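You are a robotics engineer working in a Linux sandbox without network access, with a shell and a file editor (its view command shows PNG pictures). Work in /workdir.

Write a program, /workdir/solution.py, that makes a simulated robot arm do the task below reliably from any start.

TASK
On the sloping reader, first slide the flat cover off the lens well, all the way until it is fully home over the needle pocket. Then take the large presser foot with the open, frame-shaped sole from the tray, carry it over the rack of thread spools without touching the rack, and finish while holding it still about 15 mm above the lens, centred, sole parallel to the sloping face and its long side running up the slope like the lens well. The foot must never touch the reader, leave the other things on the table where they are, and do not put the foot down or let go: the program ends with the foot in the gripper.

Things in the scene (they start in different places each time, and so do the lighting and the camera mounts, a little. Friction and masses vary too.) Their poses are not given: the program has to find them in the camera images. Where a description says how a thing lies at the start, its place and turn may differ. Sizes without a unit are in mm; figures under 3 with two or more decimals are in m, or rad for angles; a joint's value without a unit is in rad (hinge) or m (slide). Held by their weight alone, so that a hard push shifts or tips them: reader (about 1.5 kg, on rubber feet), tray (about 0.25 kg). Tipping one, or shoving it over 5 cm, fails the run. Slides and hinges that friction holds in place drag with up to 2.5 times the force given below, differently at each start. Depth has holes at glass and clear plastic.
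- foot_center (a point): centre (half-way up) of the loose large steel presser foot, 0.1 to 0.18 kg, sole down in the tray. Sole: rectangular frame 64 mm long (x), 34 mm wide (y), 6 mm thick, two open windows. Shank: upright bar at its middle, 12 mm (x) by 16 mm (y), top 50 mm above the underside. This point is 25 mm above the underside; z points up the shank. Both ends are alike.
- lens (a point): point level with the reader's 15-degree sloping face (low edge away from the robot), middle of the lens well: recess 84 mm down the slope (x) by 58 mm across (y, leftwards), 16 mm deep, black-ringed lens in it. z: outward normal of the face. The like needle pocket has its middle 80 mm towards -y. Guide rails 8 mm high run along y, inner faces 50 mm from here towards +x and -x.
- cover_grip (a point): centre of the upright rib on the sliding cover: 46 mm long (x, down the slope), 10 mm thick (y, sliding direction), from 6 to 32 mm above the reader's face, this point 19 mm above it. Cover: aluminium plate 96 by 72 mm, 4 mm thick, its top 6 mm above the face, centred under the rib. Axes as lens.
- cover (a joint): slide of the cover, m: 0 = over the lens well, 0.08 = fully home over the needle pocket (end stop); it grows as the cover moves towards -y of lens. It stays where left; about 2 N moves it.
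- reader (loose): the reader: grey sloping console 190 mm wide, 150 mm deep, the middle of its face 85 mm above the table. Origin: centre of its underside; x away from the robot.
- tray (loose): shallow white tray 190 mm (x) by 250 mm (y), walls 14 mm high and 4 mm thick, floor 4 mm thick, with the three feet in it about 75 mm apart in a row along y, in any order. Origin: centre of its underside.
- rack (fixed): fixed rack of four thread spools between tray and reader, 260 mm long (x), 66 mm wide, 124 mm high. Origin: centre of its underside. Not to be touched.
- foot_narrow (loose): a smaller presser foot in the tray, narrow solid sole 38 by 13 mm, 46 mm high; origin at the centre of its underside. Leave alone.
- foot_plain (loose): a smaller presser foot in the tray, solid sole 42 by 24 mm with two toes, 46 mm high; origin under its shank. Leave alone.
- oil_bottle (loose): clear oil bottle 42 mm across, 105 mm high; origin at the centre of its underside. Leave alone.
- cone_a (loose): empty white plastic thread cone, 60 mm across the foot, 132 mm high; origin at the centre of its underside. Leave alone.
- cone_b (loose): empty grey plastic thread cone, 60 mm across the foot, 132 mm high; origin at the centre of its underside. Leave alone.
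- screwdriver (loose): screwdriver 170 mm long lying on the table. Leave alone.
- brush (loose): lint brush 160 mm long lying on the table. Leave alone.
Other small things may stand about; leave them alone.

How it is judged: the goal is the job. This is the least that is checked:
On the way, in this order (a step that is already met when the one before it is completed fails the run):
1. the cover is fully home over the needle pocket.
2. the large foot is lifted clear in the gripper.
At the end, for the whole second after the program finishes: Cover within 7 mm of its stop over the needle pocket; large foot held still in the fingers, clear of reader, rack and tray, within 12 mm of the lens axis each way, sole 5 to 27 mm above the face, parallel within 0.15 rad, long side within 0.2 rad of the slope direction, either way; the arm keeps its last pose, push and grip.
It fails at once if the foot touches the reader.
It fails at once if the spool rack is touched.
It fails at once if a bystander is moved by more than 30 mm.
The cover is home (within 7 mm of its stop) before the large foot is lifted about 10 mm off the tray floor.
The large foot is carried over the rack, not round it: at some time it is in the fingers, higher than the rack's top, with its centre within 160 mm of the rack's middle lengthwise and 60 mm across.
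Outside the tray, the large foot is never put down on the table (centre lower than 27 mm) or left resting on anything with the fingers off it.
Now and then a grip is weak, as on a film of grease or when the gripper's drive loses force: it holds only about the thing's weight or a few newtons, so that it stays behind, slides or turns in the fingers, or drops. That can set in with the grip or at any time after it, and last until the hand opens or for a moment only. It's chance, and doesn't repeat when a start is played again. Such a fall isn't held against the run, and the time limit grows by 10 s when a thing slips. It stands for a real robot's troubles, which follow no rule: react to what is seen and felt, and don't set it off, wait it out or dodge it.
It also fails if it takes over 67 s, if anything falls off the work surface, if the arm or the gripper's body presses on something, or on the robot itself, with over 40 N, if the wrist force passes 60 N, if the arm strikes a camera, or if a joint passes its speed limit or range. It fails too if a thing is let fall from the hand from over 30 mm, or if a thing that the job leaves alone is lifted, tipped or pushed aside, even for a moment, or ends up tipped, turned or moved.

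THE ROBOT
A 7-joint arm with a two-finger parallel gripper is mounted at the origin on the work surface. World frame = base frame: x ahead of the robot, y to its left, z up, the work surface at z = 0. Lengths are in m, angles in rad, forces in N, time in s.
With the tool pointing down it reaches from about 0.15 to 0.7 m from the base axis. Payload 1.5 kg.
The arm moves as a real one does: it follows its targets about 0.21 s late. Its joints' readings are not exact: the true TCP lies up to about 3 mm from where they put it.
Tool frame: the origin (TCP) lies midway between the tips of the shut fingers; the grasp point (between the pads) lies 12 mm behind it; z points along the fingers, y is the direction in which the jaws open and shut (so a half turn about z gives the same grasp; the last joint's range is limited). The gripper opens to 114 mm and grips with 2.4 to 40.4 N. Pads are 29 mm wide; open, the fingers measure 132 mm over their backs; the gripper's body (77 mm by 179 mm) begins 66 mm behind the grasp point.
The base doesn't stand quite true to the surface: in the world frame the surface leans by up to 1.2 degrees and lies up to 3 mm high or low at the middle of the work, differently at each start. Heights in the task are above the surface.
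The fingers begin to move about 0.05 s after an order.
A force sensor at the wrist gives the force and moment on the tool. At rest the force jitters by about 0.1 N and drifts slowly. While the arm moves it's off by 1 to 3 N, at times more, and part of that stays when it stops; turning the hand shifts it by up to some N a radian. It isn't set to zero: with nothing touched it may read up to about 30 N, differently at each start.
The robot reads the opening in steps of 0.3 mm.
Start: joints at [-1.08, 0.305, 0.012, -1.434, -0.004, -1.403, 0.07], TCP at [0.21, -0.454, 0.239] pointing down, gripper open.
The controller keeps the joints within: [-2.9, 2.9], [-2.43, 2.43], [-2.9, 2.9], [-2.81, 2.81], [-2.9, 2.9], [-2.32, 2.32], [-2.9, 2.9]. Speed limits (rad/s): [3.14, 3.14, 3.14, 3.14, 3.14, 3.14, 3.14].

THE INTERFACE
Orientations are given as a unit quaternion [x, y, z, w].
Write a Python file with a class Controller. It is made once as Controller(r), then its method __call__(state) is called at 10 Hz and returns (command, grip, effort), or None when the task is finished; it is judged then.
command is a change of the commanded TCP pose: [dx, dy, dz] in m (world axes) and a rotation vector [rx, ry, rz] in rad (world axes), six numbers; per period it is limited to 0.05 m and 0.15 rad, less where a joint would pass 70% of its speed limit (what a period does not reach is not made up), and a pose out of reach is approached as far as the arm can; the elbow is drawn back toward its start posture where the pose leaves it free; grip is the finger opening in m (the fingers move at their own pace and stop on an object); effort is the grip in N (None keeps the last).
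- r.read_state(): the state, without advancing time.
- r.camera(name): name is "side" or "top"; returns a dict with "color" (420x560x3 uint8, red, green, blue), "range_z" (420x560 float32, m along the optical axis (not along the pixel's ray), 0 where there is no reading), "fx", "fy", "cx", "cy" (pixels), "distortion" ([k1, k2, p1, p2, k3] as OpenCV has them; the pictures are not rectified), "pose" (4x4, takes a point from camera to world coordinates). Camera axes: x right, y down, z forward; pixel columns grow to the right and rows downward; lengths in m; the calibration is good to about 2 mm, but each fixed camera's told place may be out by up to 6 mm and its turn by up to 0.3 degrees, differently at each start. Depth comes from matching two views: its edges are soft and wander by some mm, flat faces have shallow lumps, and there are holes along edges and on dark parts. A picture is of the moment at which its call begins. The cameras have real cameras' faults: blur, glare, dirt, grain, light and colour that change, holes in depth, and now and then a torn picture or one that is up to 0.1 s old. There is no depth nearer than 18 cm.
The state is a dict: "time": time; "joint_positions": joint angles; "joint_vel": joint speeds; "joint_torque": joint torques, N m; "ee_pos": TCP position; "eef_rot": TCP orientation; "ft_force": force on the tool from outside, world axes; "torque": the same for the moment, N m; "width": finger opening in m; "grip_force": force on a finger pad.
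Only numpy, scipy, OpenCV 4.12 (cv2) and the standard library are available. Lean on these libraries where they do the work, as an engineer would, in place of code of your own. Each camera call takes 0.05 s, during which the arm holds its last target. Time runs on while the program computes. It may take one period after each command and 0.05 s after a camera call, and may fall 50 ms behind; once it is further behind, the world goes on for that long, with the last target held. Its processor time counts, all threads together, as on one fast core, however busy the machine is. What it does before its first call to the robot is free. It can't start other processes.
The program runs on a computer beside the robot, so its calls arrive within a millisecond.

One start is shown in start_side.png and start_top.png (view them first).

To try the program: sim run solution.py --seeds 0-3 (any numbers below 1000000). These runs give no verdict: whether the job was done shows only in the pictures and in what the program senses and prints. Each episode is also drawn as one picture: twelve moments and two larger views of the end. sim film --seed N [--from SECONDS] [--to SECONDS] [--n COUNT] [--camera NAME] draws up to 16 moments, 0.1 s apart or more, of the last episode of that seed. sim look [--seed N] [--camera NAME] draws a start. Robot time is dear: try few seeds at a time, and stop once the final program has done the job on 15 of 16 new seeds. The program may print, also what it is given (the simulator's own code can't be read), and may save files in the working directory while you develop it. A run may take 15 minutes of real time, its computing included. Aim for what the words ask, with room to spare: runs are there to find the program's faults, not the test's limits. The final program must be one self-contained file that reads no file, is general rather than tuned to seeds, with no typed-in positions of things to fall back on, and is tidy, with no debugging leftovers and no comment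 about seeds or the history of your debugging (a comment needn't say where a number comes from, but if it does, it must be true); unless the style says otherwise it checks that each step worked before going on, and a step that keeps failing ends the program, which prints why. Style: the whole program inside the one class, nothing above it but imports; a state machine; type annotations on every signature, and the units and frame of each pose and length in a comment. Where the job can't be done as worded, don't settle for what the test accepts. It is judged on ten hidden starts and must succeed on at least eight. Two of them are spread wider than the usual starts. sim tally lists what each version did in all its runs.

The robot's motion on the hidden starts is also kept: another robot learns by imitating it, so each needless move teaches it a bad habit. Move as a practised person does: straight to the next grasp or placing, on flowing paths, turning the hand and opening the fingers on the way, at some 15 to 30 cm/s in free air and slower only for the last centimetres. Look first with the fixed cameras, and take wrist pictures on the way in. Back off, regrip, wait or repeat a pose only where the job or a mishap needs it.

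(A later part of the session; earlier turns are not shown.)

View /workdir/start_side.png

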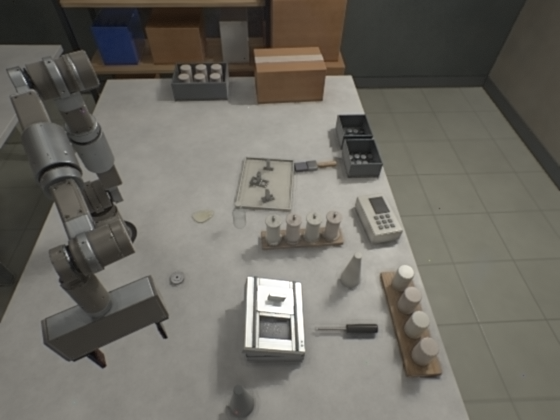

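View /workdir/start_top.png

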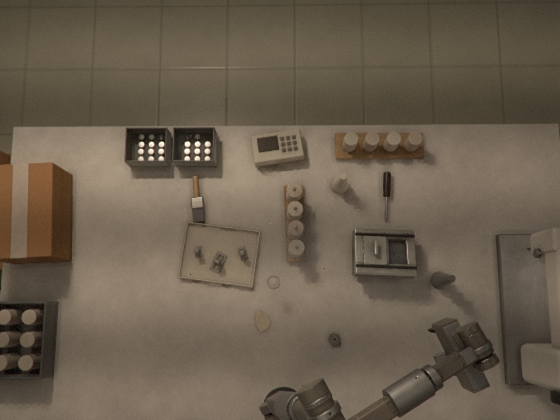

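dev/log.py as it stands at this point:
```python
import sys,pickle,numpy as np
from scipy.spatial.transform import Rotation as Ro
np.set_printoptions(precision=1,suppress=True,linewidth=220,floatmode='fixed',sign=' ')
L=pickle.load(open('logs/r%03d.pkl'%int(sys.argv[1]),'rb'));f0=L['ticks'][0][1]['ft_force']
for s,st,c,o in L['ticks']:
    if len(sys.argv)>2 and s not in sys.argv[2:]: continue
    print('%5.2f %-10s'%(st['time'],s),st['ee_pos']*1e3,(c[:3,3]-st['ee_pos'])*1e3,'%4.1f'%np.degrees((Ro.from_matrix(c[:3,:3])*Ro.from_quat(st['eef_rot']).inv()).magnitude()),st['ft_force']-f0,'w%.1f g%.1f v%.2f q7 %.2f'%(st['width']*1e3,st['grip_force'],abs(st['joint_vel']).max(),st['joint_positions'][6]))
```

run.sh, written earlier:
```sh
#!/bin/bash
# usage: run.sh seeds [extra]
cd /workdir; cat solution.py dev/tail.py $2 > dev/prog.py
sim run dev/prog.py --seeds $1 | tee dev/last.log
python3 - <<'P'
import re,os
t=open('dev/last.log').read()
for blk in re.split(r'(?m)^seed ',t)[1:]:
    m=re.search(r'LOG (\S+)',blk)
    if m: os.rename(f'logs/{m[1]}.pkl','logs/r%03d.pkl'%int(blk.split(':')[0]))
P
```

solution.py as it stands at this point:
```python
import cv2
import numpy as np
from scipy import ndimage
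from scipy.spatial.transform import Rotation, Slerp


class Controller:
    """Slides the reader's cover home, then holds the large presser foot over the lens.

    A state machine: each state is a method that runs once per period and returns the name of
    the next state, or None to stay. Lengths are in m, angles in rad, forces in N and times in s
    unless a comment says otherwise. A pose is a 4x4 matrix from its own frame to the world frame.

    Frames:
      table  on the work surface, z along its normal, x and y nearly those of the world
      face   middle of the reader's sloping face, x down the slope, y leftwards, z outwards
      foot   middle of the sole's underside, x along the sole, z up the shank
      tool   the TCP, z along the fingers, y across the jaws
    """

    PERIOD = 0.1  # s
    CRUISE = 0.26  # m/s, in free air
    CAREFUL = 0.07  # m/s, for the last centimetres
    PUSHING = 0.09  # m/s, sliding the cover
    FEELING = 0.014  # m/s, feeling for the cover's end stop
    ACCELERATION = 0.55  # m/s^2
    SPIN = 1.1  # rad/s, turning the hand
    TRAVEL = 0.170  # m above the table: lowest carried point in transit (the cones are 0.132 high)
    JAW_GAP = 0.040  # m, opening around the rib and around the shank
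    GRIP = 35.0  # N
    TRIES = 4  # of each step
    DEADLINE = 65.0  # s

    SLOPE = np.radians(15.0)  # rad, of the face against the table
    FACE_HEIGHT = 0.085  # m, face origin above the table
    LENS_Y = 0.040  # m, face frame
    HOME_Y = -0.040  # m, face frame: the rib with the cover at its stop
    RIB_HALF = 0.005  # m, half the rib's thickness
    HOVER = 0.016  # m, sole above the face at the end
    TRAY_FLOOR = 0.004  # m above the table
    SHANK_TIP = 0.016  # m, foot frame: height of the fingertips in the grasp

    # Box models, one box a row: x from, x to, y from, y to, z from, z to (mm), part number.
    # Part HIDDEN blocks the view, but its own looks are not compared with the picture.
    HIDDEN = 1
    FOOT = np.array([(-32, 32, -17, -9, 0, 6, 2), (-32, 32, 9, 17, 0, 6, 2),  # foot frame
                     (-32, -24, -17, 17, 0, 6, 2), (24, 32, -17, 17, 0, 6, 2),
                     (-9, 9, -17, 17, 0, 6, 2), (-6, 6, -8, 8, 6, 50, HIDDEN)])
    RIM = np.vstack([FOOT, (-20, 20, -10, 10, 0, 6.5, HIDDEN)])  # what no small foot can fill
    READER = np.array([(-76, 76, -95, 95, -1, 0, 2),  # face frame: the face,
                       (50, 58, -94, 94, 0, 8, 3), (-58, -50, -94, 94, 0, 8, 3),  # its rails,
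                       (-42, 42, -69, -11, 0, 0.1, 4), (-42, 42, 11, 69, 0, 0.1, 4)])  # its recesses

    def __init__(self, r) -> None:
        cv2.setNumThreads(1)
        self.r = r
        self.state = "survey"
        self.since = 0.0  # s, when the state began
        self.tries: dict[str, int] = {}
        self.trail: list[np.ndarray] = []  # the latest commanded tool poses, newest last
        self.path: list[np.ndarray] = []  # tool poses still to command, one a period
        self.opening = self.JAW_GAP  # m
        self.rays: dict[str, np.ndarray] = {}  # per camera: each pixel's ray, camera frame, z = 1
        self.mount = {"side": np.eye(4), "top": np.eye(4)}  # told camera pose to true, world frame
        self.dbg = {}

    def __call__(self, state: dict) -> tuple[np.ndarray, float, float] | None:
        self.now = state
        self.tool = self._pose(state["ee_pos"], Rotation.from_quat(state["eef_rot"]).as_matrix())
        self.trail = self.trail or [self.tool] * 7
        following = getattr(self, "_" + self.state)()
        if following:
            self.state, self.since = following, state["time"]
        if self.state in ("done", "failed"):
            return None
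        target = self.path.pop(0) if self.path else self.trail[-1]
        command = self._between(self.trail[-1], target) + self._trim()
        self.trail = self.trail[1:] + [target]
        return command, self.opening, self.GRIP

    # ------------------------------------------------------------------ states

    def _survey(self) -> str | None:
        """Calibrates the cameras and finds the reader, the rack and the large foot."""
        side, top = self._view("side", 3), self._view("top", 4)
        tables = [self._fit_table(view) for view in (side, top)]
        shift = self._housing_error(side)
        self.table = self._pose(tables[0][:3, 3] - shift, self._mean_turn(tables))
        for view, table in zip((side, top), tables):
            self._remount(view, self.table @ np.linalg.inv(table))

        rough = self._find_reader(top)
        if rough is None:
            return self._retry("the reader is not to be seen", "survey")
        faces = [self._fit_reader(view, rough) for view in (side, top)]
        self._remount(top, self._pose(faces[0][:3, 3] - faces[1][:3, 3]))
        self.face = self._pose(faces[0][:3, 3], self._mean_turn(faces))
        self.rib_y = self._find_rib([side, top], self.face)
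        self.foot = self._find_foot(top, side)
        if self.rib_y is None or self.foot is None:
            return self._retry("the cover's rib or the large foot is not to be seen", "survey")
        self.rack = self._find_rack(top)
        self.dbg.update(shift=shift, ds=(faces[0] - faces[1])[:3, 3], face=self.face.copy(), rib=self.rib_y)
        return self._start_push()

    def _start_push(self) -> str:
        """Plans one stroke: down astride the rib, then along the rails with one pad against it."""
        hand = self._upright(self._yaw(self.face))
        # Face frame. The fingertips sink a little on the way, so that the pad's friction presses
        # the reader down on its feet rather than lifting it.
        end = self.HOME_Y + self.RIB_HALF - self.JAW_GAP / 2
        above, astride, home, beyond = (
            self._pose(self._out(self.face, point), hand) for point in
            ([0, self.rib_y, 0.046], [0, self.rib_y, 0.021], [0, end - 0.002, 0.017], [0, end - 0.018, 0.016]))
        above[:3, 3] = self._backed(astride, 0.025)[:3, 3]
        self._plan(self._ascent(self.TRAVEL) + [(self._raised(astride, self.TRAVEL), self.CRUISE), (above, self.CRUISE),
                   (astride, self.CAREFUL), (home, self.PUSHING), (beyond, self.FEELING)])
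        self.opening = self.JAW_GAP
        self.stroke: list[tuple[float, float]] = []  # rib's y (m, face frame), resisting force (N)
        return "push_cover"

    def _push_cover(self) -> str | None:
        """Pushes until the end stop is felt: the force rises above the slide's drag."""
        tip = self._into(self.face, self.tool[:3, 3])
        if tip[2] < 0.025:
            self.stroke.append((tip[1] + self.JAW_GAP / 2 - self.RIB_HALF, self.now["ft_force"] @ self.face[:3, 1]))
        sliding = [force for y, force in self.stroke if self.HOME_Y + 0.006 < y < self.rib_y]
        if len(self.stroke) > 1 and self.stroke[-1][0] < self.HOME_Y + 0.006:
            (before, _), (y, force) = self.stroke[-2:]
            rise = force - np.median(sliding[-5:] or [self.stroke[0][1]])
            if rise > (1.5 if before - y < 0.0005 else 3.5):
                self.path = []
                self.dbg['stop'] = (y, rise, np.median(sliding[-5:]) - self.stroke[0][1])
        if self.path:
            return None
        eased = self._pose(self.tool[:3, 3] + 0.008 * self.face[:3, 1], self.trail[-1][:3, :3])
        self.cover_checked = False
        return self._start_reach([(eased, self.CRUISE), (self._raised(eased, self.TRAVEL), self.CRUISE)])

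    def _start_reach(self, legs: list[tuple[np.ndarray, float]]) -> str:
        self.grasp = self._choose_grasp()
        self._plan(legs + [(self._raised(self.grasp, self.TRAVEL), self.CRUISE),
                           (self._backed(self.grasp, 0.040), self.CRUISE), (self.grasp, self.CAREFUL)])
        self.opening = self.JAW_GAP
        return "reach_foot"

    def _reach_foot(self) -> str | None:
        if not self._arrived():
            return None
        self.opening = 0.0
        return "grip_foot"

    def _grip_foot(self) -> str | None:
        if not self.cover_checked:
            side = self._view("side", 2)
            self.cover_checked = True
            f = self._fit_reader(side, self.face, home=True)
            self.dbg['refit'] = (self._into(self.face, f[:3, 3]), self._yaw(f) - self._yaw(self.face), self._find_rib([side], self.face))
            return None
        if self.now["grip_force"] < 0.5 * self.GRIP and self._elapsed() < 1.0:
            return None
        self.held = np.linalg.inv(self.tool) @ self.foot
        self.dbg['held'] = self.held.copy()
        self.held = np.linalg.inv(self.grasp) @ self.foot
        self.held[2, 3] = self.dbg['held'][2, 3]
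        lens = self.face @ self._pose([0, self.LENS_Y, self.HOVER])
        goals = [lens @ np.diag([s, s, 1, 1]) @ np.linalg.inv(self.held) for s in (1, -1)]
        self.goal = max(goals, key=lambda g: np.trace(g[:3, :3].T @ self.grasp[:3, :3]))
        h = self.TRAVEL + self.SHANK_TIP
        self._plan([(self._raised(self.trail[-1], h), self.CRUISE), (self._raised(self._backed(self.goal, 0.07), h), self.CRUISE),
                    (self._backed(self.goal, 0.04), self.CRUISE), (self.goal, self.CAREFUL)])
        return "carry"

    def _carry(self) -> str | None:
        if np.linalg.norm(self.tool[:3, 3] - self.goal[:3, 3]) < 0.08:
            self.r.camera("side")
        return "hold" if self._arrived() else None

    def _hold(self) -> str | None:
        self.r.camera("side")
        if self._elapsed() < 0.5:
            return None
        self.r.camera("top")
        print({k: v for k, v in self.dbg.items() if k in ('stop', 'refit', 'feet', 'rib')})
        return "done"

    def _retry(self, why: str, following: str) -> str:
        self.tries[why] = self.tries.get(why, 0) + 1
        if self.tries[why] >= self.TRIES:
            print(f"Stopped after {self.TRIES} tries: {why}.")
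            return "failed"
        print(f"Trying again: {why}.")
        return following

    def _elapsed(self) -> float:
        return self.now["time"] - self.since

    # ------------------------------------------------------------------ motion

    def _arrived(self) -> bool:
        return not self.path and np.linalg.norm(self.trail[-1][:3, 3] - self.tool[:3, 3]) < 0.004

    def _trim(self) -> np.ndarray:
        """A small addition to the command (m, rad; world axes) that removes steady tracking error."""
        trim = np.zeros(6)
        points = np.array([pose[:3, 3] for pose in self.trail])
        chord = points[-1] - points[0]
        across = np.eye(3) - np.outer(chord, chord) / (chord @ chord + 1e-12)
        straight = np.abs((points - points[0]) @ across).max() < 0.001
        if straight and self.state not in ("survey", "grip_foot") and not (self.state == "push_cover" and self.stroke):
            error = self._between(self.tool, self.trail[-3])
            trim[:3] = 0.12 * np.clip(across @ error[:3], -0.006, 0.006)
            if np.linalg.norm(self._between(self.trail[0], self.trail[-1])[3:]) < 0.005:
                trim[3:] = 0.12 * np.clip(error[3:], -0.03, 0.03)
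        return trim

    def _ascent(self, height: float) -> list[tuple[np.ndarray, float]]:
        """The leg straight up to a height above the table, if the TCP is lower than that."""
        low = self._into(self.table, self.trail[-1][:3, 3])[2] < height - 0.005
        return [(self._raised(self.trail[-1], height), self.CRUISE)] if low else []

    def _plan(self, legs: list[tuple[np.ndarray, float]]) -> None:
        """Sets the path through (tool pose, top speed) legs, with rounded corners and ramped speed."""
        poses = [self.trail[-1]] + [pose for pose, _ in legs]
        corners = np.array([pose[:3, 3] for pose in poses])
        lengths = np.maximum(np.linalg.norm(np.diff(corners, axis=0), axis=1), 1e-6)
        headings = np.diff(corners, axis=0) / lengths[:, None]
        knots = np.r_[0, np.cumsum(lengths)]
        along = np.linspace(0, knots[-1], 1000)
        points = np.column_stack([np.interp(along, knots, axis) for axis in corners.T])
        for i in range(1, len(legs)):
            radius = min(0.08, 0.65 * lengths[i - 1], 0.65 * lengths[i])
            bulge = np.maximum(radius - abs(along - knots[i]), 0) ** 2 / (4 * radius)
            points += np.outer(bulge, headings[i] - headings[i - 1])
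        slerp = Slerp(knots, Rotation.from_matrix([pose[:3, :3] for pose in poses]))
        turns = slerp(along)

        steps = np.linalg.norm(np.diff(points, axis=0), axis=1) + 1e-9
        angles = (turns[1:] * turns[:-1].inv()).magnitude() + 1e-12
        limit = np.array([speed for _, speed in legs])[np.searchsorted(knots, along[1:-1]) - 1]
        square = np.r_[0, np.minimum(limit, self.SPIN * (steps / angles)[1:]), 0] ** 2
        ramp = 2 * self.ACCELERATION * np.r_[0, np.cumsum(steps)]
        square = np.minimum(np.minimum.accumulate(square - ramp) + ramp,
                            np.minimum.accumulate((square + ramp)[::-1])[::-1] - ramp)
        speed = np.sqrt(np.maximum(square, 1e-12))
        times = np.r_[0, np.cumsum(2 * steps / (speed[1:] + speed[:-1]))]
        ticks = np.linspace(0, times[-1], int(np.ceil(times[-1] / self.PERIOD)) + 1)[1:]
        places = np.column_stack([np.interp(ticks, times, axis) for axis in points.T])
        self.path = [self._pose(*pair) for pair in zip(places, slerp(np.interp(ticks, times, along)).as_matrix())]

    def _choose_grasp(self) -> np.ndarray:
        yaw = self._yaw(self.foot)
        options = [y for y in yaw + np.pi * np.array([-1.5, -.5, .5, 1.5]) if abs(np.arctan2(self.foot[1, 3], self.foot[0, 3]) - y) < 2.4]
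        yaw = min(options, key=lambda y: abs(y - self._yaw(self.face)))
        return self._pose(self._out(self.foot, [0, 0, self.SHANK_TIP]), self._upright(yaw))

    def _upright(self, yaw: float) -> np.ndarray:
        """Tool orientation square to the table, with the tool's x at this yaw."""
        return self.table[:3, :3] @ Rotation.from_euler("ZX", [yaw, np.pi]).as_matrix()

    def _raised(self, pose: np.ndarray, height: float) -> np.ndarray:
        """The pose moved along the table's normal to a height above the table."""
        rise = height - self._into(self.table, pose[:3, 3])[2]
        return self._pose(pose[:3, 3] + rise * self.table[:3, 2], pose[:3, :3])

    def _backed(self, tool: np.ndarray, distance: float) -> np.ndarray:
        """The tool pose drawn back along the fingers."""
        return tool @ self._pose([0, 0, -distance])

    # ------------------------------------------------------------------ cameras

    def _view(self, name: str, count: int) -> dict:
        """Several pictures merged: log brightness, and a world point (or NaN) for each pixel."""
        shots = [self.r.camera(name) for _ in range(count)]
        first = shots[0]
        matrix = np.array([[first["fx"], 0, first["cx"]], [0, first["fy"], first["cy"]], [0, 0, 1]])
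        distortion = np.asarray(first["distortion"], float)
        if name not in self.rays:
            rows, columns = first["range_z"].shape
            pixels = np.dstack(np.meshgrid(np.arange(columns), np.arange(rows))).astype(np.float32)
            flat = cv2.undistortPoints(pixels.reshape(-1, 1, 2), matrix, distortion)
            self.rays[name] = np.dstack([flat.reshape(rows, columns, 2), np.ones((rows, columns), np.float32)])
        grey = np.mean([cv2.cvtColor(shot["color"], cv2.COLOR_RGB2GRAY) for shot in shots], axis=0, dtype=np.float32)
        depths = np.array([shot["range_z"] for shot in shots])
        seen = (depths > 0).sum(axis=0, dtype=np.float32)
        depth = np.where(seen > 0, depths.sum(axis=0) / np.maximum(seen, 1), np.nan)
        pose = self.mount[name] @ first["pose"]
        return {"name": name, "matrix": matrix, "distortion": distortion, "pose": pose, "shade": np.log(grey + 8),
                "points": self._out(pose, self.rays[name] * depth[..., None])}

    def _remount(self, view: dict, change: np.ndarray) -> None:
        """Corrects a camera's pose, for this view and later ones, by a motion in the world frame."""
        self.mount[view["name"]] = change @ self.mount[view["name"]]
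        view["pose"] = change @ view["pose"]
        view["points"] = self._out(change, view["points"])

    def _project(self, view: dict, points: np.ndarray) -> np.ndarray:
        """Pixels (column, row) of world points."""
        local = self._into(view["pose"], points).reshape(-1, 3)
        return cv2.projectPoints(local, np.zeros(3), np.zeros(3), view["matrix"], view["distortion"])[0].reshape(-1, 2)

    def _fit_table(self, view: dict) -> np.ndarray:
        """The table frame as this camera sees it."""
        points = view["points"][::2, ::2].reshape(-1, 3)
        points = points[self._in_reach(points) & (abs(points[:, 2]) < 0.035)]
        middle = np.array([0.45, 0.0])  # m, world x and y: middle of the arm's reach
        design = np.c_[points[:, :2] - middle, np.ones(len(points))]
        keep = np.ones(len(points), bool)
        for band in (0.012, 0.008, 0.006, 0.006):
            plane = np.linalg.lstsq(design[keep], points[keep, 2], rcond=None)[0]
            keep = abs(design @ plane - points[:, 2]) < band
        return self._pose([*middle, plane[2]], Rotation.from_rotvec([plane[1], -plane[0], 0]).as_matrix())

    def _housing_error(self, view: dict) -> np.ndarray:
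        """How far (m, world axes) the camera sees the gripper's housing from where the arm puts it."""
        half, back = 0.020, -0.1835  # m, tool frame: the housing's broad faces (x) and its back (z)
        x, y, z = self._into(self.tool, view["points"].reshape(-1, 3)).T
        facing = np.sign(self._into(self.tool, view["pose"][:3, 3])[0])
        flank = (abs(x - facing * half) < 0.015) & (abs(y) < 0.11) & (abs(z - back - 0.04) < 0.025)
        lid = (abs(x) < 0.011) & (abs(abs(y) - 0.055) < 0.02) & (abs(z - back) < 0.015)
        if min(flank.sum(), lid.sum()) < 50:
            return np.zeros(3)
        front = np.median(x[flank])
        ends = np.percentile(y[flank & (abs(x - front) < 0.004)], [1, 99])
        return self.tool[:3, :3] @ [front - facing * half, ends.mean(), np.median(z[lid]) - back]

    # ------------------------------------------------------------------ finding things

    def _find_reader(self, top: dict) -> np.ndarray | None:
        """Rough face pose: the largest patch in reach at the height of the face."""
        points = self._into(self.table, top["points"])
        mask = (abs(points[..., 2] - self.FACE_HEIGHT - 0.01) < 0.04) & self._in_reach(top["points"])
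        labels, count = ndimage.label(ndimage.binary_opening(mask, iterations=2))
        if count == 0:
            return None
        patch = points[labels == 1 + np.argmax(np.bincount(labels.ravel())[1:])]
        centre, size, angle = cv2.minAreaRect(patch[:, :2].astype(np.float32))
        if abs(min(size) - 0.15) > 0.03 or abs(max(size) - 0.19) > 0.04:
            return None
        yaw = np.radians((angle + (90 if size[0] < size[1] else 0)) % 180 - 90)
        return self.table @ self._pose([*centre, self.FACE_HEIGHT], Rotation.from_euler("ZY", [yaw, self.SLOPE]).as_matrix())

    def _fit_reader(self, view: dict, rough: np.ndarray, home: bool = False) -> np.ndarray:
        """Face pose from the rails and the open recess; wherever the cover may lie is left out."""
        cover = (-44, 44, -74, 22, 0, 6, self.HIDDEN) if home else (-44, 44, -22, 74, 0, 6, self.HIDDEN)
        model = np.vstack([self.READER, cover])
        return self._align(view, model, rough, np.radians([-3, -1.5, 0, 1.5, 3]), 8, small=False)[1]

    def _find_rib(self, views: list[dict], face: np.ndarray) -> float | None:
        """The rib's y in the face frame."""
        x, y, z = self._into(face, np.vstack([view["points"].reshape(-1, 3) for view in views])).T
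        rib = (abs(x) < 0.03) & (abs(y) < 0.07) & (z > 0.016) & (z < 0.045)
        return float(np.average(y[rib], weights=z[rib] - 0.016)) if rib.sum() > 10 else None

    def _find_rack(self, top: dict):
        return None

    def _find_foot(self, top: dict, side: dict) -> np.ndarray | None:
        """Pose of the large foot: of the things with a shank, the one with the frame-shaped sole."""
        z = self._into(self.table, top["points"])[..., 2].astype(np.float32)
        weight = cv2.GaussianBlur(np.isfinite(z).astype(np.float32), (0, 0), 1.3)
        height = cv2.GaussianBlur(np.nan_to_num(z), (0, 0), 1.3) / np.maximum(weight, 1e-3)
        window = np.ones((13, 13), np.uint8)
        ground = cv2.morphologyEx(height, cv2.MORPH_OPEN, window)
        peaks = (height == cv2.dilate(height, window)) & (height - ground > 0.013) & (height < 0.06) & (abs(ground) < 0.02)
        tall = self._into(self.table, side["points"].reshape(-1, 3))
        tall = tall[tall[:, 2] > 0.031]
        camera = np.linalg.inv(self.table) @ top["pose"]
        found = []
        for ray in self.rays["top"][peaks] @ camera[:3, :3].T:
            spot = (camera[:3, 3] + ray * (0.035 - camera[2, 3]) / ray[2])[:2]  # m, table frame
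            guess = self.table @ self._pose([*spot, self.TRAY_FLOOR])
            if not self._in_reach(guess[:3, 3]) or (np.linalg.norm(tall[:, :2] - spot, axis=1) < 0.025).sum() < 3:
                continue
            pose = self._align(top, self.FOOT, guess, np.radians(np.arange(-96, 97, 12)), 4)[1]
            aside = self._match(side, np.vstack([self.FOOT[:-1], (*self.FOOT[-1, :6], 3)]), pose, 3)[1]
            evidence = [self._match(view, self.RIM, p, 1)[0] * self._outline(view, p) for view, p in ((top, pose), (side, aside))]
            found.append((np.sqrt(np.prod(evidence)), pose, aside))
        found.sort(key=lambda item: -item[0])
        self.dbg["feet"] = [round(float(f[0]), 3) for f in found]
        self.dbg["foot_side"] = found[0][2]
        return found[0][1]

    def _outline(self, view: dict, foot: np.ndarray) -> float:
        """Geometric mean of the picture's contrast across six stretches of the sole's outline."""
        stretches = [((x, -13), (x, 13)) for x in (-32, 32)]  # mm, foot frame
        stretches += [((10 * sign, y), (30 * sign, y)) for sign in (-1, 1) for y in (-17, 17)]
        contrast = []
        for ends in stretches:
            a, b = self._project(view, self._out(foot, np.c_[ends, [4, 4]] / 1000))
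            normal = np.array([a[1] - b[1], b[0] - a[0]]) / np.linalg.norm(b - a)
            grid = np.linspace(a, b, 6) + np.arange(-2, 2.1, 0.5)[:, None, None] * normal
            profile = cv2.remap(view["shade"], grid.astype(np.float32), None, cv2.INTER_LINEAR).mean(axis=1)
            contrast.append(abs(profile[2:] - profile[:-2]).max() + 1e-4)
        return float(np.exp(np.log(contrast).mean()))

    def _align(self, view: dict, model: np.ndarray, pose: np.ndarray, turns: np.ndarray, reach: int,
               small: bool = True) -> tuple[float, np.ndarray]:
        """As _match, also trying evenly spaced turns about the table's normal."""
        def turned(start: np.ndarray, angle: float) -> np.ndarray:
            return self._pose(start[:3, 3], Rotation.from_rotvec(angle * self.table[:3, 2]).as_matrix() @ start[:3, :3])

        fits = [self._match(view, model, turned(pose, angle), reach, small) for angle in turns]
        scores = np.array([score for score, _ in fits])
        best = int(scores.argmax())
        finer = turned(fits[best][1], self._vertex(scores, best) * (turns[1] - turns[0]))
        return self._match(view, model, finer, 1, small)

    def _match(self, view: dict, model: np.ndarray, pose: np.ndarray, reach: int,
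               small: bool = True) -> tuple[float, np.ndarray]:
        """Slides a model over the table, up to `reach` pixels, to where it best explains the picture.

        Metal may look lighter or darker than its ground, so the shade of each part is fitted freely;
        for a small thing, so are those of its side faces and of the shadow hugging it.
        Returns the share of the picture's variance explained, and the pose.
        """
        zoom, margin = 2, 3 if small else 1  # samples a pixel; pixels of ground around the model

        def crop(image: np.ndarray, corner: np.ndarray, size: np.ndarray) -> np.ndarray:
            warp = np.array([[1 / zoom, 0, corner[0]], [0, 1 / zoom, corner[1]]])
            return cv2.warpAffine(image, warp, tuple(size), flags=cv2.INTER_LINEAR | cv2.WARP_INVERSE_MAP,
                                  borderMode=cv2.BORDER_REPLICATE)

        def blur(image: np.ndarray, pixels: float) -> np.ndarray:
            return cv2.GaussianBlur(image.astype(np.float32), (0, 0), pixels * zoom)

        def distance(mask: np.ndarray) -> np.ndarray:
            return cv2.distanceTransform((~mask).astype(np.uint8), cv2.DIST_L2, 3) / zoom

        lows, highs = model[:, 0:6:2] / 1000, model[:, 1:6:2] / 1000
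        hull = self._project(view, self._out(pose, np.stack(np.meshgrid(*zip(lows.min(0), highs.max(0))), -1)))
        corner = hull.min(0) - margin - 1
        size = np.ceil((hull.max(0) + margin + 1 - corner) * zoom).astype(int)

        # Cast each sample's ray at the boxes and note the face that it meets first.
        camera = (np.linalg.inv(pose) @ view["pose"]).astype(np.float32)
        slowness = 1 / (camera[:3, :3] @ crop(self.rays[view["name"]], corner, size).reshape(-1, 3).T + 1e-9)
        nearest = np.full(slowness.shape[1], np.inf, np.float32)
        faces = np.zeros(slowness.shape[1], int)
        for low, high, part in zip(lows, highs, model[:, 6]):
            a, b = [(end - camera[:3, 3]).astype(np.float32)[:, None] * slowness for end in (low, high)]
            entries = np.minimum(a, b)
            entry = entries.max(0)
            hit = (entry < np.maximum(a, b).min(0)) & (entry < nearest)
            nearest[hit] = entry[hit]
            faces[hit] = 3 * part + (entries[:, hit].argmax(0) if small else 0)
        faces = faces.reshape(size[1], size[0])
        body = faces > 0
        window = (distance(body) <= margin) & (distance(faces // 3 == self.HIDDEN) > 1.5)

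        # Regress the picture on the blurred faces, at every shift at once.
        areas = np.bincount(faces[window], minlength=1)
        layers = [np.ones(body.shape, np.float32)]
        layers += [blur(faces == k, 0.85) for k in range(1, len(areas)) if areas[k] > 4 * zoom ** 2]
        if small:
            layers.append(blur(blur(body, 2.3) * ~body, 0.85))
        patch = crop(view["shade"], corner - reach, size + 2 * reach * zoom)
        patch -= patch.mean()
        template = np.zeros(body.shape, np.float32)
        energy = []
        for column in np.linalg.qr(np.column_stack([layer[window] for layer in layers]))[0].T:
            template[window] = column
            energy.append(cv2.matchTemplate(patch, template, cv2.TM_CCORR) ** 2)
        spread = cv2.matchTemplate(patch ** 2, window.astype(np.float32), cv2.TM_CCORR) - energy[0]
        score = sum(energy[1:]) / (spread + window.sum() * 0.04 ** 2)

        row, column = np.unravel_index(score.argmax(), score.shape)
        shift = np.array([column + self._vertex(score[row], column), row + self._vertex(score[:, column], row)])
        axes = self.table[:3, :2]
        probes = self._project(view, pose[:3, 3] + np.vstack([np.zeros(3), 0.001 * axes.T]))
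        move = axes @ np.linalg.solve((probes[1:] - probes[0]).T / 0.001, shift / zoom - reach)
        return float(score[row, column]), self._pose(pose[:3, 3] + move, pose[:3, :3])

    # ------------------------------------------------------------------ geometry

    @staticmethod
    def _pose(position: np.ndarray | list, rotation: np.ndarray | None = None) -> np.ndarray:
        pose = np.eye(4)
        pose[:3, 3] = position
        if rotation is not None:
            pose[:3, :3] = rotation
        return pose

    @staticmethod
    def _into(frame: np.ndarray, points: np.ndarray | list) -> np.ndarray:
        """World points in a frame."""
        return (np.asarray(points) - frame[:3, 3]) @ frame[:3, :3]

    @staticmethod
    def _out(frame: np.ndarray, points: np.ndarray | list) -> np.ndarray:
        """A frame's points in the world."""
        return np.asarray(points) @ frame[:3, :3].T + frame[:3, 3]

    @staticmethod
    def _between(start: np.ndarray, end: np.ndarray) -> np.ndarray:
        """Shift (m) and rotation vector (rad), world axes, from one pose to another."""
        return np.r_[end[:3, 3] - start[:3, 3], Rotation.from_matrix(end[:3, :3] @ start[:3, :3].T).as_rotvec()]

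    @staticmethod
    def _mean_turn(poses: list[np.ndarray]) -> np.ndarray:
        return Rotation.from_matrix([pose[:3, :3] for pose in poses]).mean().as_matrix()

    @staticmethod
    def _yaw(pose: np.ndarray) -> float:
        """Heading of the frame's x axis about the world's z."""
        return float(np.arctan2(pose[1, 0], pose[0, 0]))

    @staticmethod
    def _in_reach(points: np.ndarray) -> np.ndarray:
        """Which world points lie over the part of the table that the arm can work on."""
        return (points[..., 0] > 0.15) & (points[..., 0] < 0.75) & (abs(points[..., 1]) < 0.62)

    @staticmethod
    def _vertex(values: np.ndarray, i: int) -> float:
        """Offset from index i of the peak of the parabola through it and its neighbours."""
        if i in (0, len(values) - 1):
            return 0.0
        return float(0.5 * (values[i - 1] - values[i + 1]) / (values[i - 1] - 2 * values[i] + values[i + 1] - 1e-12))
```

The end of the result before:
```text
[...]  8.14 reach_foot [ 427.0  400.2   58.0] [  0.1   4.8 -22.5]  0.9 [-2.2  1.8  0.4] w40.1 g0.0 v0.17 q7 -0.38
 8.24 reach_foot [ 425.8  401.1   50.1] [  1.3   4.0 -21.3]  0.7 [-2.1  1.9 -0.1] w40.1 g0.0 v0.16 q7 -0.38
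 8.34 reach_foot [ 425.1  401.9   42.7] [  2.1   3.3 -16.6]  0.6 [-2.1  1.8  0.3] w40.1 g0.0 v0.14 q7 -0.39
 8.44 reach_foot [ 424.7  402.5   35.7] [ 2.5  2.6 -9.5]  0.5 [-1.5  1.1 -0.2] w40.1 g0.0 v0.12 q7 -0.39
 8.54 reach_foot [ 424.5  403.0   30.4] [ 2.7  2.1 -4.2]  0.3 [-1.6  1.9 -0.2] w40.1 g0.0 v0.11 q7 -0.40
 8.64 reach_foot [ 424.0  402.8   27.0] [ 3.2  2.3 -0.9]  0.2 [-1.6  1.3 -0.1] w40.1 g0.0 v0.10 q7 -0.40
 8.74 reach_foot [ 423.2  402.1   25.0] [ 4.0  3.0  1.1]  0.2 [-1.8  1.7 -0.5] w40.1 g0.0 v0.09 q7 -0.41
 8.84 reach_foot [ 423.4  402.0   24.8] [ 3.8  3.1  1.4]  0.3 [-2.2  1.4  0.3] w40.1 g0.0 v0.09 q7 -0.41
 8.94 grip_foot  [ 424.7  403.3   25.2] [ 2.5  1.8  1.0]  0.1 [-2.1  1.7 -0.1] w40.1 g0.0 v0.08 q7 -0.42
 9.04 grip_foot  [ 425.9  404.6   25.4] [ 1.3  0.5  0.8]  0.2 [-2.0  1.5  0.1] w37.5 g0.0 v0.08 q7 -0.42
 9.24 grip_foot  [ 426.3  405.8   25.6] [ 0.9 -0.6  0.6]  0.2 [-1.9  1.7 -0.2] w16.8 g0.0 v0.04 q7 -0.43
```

```bash
cd /workdir; python3 - <<'E'
s=open('solution.py').read()
s=s.replace("FEELING = 0.014","FEELING = 0.011")
s=s.replace("[0, end - 0.002, 0.017], [0, end - 0.018, 0.016]","[0, end + 0.004, 0.017], [0, end - 0.012, 0.016]")
a=s.index("        tip = self._into(self.face, self.tool[:3, 3])");b=s.index("        self.cover_checked = False")
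s=s[:a]+'''        tip = self._into(self.face, self.tool[:3, 3])
        if tip[2] < 0.025:
            self.stroke.append((tip[1] + self.JAW_GAP / 2 - self.RIB_HALF, self.now["grip_force"]))
        drag = [force for y, force in self.stroke if y > self.HOME_Y + 0.008][-4:]
        stopped = bool(drag) and self.stroke[-1][0] < self.HOME_Y + 0.008 and self.stroke[-1][1] > np.median(drag) + 0.45
        if self.path and not stopped:
            return None
        self.dbg['stop'] = (self.stroke[-1], np.median(drag))
        eased = self._pose(self.tool[:3, 3] + 0.006 * self.face[:3, 1], self.trail[-1][:3, :3])
        self.trail.append(eased)
'''+s[b:]
s=s.replace("""        self.trail.append(eased)
        self.cover_checked = False
        return self._start_reach([(eased, self.CRUISE), (self._raised(eased, self.TRAVEL), self.CRUISE)])
""","""        self.cover_checked = False
        self.path = [eased]
        return "ease_off"

    def _ease_off(self) -> str:
        return self._start_reach(self._ascent(self.TRAVEL))
""")
s=s.replace('not in ("survey", "grip_foot")','not in ("survey", "ease_off", "grip_foot")')
s=s.replace("print({k: v for k, v in self.dbg.items() if k in ('stop', 'refit', 'feet', 'rib')})","g = self.dbg; print(g['feet'], 'stop', np.round(g['stop'][0][0] * 1e3, 1), np.round([g['stop'][0][1], g['stop'][1]], 2), 'refit', np.round(g['refit'][0] * 1e3, 1), 'rib', round(g['refit'][2] * 1e3, 1), 'held', np.round(g['held'][:3, 3] * 1e3, 1), self.now['width'])")
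open('solution.py','w').write(s)
E
for d in 12 22; do cat > dev/x_sag$d.py <<E

Controller.SHANK_TIP = 0.016 + 0.0$d
E
done
dev/run.sh 3-4 dev/x_sag12.py; dev/run.sh 5-6 dev/x_sag22.py; dev/run.sh 11; dev/run.sh 9; python3 dev/log.py 11 push_cover ease_off reach_foot | sed -n 20,55p
```

```text
seed 3: ran (14.64 s, 0.29 s of it while the program computed)
  peaks (forces smoothed over 0.04 s; joint_speed as a share of its limit): {'wrist_N': 8.09, 'joint_speed': 0.39}
  printed:
    [0.115, 0.024, 0.01] stop -41.2 [2.75 1.92] refit [-0.  -2.2 -0. ] rib -41.7 held [ 0.1 -1.9 26. ] 0.011843999999999999
    LOG 18788_767100202 done 13.2
seed 4: ran (14.97 s, 0.32 s of it while the program computed)
  peaks (forces smoothed over 0.04 s; joint_speed as a share of its limit): {'wrist_N': 7.78, 'joint_speed': 0.4}
  printed:
    [0.157, 0.018, 0.011] stop -41.3 [2.81 2.08] refit [ 0.1 -0.7  0. ] rib -40.2 held [ 1.3 -0.7 25.6] 0.011843999999999999
    LOG 18790_666459706 done 13.6
seed 3 drawn, picture: /workdir/pics/film_26_3.png
seed 4 drawn, picture: /workdir/pics/film_26_4.png
2 run
seed 5: ran (14.7 s, 0.3 s of it while the program computed)
  peaks (forces smoothed over 0.04 s; joint_speed as a share of its limit): {'wrist_N': 8.93, 'joint_speed': 0.22}
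  printed:
    [0.07, 0.027, 0.008] stop -39.6 [3.09 2.54] refit [-0.1  0.2 -0. ] rib -39.3 held [ 0.5  2.3 36.2] 0.011515
    LOG 22426_580933153 done 13.3
seed 6: ran (14.52 s, 0.32 s of it while the program computed)
  peaks (forces smoothed over 0.04 s; joint_speed as a share of its limit): {'wrist_N': 6.56, 'joint_speed': 0.21}
  printed:
    [0.139, 0.015, 0.014] stop -39.5 [1.97 1.44] refit [ 0.1 -1.   0. ] rib -41.1 held [ 0.8  2.2 34.8] 0.011843999999999999
    LOG 22428_473002688 done 13.1
seed 5 drawn, picture: /workdir/pics/film_28_5.png
seed 6 drawn, picture: /workdir/pics/film_28_6.png
2 run
seed 11: ran (15.94 s, 0.34 s of it while the program computed)
  peaks (forces smoothed over 0.04 s; joint_speed as a share of its limit): {'wrist_N': 9.12, 'joint_speed': 0.32}
  printed:
    [0.108, 0.017, 0.002] stop -42.1 [3.22 2.32] refit [ 0.4 -0.4  0.1] rib -40.2 held [ 1.1 -0.8 12.3] 0.011843999999999999
    LOG 26017_611684598 done 14.5
seed 11 drawn, picture: /workdir/pics/film_29_11.png
1 run
seed 9: ran (16.23 s, 0.28 s of it while the program computed)
  peaks (forces smoothed over 0.04 s; joint_speed as a share of its limit): {'wrist_N': 6.4, 'joint_speed': 0.3}
  printed:
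    [0.048, 0.013, 0.007] stop -43.6 [1.98 1.47] refit [-0.1  0.3 -0. ] rib -37.7 held [ 2.2 -1.1 13.1] 0.012502
    LOG 27758_326304694 done 14.8
seed 9 drawn, picture: /workdir/pics/film_30_9.png
1 run
 2.59 push_cover [ 533.7 -363.9  145.5] [  3.9  -0.8 -28.2]  0.6 [ 2.1  0.4  0.3] w40.1 g0.0 v0.23 q7 -0.36
 2.69 push_cover [ 535.0 -364.9  135.8] [  2.5  -2.1 -25.0]  0.5 [ 1.8  0.4  0.3] w40.1 g0.0 v0.20 q7 -0.36
 2.79 push_cover [ 534.5 -365.6  127.0] [  2.5  -7.3 -21.2]  0.4 [ 2.4 -0.1  0.7] w40.1 g0.0 v0.17 q7 -0.36
 2.89 push_cover [ 534.4 -366.4  119.3] [  1.9 -15.2 -15.2]  0.4 [ 1.8  0.7  0.2] w40.1 g0.0 v0.13 q7 -0.37
 2.99 push_cover [ 534.6 -368.8  112.8] [  1.1 -21.8  -9.1]  0.3 [ 1.5  1.0  0.3] w40.1 g0.0 v0.10 q7 -0.37
 3.09 push_cover [ 532.2 -372.0  106.5] [  2.8 -27.4  -3.2]  0.5 [ 1.7  0.5  0.1] w40.1 g0.0 v0.12 q7 -0.38
 3.19 push_cover [ 531.5 -379.3  104.1] [  2.8 -29.0  -1.2]  0.6 [ 1.4  0.6 -0.1] w40.1 g0.0 v0.19 q7 -0.40
 3.29 push_cover [ 531.7 -383.2  103.7] [  1.8 -34.0  -1.2]  0.8 [-1.4  6.2  3.6] w40.1 g2.4 v0.19 q7 -0.41
 3.39 push_cover [ 531.3 -393.1  103.6] [  1.6 -33.0  -1.5]  0.6 [-0.9  5.5  3.9] w40.1 g2.4 v0.22 q7 -0.42
 3.49 push_cover [ 530.8 -402.3  103.4] [  1.3 -32.7  -1.8]  0.5 [-0.5  5.0  4.6] w40.1 g2.3 v0.22 q7 -0.44
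 3.59 push_cover [ 530.5 -411.0  103.1] [  1.2 -29.5  -1.7]  0.5 [-0.6  5.2  4.5] w40.1 g2.3 v0.24 q7 -0.45
 3.69 push_cover [ 530.2 -419.8  102.8] [  1.5 -22.0  -1.4]  0.5 [-0.8  6.0  4.7] w40.1 g2.3 v0.23 q7 -0.46
 3.79 push_cover [ 529.8 -428.1  102.5] [  1.7 -14.9  -1.2]  0.3 [ 0.2  5.3  4.0] w40.1 g2.3 v0.18 q7 -0.48
 3.89 push_cover [ 529.6 -434.5  102.1] [ 1.8 -9.5 -0.9]  0.2 [ 0.9  5.1  3.5] w40.1 g2.2 v0.11 q7 -0.48
 3.99 push_cover [ 529.5 -438.2  101.8] [ 1.9 -6.9 -0.7]  0.2 [ 1.2  5.2  4.3] w40.1 g2.2 v0.07 q7 -0.49
 4.09 push_cover [ 529.3 -440.7  101.8] [ 2.0 -5.5 -0.7]  0.2 [ 0.9  4.6  4.1] w40.1 g2.2 v0.06 q7 -0.49
 4.19 push_cover [ 529.2 -442.6  101.8] [ 2.0 -4.7 -0.7]  0.2 [ 0.9  5.0  4.0] w40.1 g2.2 v0.05 q7 -0.50
 4.29 push_cover [ 529.0 -444.3  101.8] [ 2.1 -4.1 -0.8]  0.3 [ 1.4  5.2  4.1] w40.1 g2.2 v0.04 q7 -0.50
 4.39 push_cover [ 528.9 -445.7  101.6] [ 2.1 -3.8 -0.7]  0.3 [ 2.0  5.2  4.2] w40.1 g2.2 v0.04 q7 -0.50
 4.49 push_cover [ 528.8 -446.5  101.6] [ 2.1 -4.0 -0.7]  0.3 [ 2.3  5.7  4.6] w40.1 g2.6 v0.04 q7 -0.50
 4.59 ease_off   [ 528.8 -446.6  101.5] [ 0.4  6.0 -0.0]  0.2 [ 2.2  7.0  5.5] w40.1 g3.2 v0.04 q7 -0.51
 4.69 reach_foot [ 528.8 -446.6  101.5] [ 0.4  6.0  2.7]  0.2 [ 2.0  7.6  5.3] w40.1 g3.5 v0.04 q7 -0.51
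 4.79 reach_foot [ 528.7 -446.5  100.6] [  0.4   6.0  11.6]  0.2 [ 2.4  5.6  4.8] w40.1 g2.4 v0.12 q7 -0.51
 4.89 reach_foot [ 527.9 -446.4   99.4] [  1.1   6.0  26.1]  0.5 [ 3.1  3.0  0.7] w40.1 g1.3 v0.08 q7 -0.51
 4.99 reach_foot [ 524.8 -446.0  101.8] [  3.9   8.2  42.1]  0.9 [ 2.1  0.4 -0.8] w40.1 g0.3 v0.16 q7 -0.50
 5.09 reach_foot [ 520.5 -444.8  110.1] [  7.3  20.7  52.8]  0.8 [ 0.3  1.0 -0.6] w40.1 g0.0 v0.29 q7 -0.50
 5.19 reach_foot [ 519.3 -445.2  125.1] [  7.1  45.5  44.5]  3.4 [ 1.0  0.4 -0.2] w40.1 g0.0 v0.20 q7 -0.50
 5.29 reach_foot [ 520.3 -439.0  143.3] [  4.6  64.9  26.3]  5.8 [ 1.1 -0.8  0.3] w40.1 g0.0 v0.27 q7 -0.49
 5.39 reach_foot [ 524.3 -423.6  160.0] [-0.9 75.0  9.4]  7.3 [ 1.5  0.3  1.7] w40.1 g0.0 v0.50 q7 -0.46
 5.49 reach_foot [ 524.9 -401.0  168.2] [-2.9 78.0  1.1]  8.0 [ 2.2  0.4 -0.2] w40.1 g0.0 v0.64 q7 -0.40
 5.59 reach_foot [ 524.2 -376.9  171.4] [-3.7 79.5 -2.3]  8.2 [ 0.6 -0.4  0.3] w40.1 g0.0 v0.72 q7 -0.33
 5.69 reach_foot [ 523.3 -351.6  172.6] [-4.3 79.8 -3.7]  8.2 [ 0.8 -0.9 -1.1] w40.1 g0.0 v0.77 q7 -0.25
 5.79 reach_foot [ 522.1 -326.0  173.0] [-4.5 79.8 -4.2]  8.1 [ 0.8 -0.6 -0.4] w40.1 g0.0 v0.80 q7 -0.18
 5.89 reach_foot [ 520.8 -300.4  173.1] [-4.7 79.7 -4.4]  7.9 [ 1.7 -0.0  0.3] w40.1 g0.0 v0.82 q7 -0.09
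 5.99 reach_foot [ 519.4 -274.7  173.0] [-4.8 79.6 -4.5]  7.9 [ 1.1 -0.0 -0.6] w40.1 g0.0 v0.82 q7 -0.01
 6.09 reach_foot [ 518.0 -249.0  172.7] [-4.8 79.6 -4.4]  7.9 [ 0.7 -0.2  1.0] w40.1 g0.0 v0.84 q7 0.07
```

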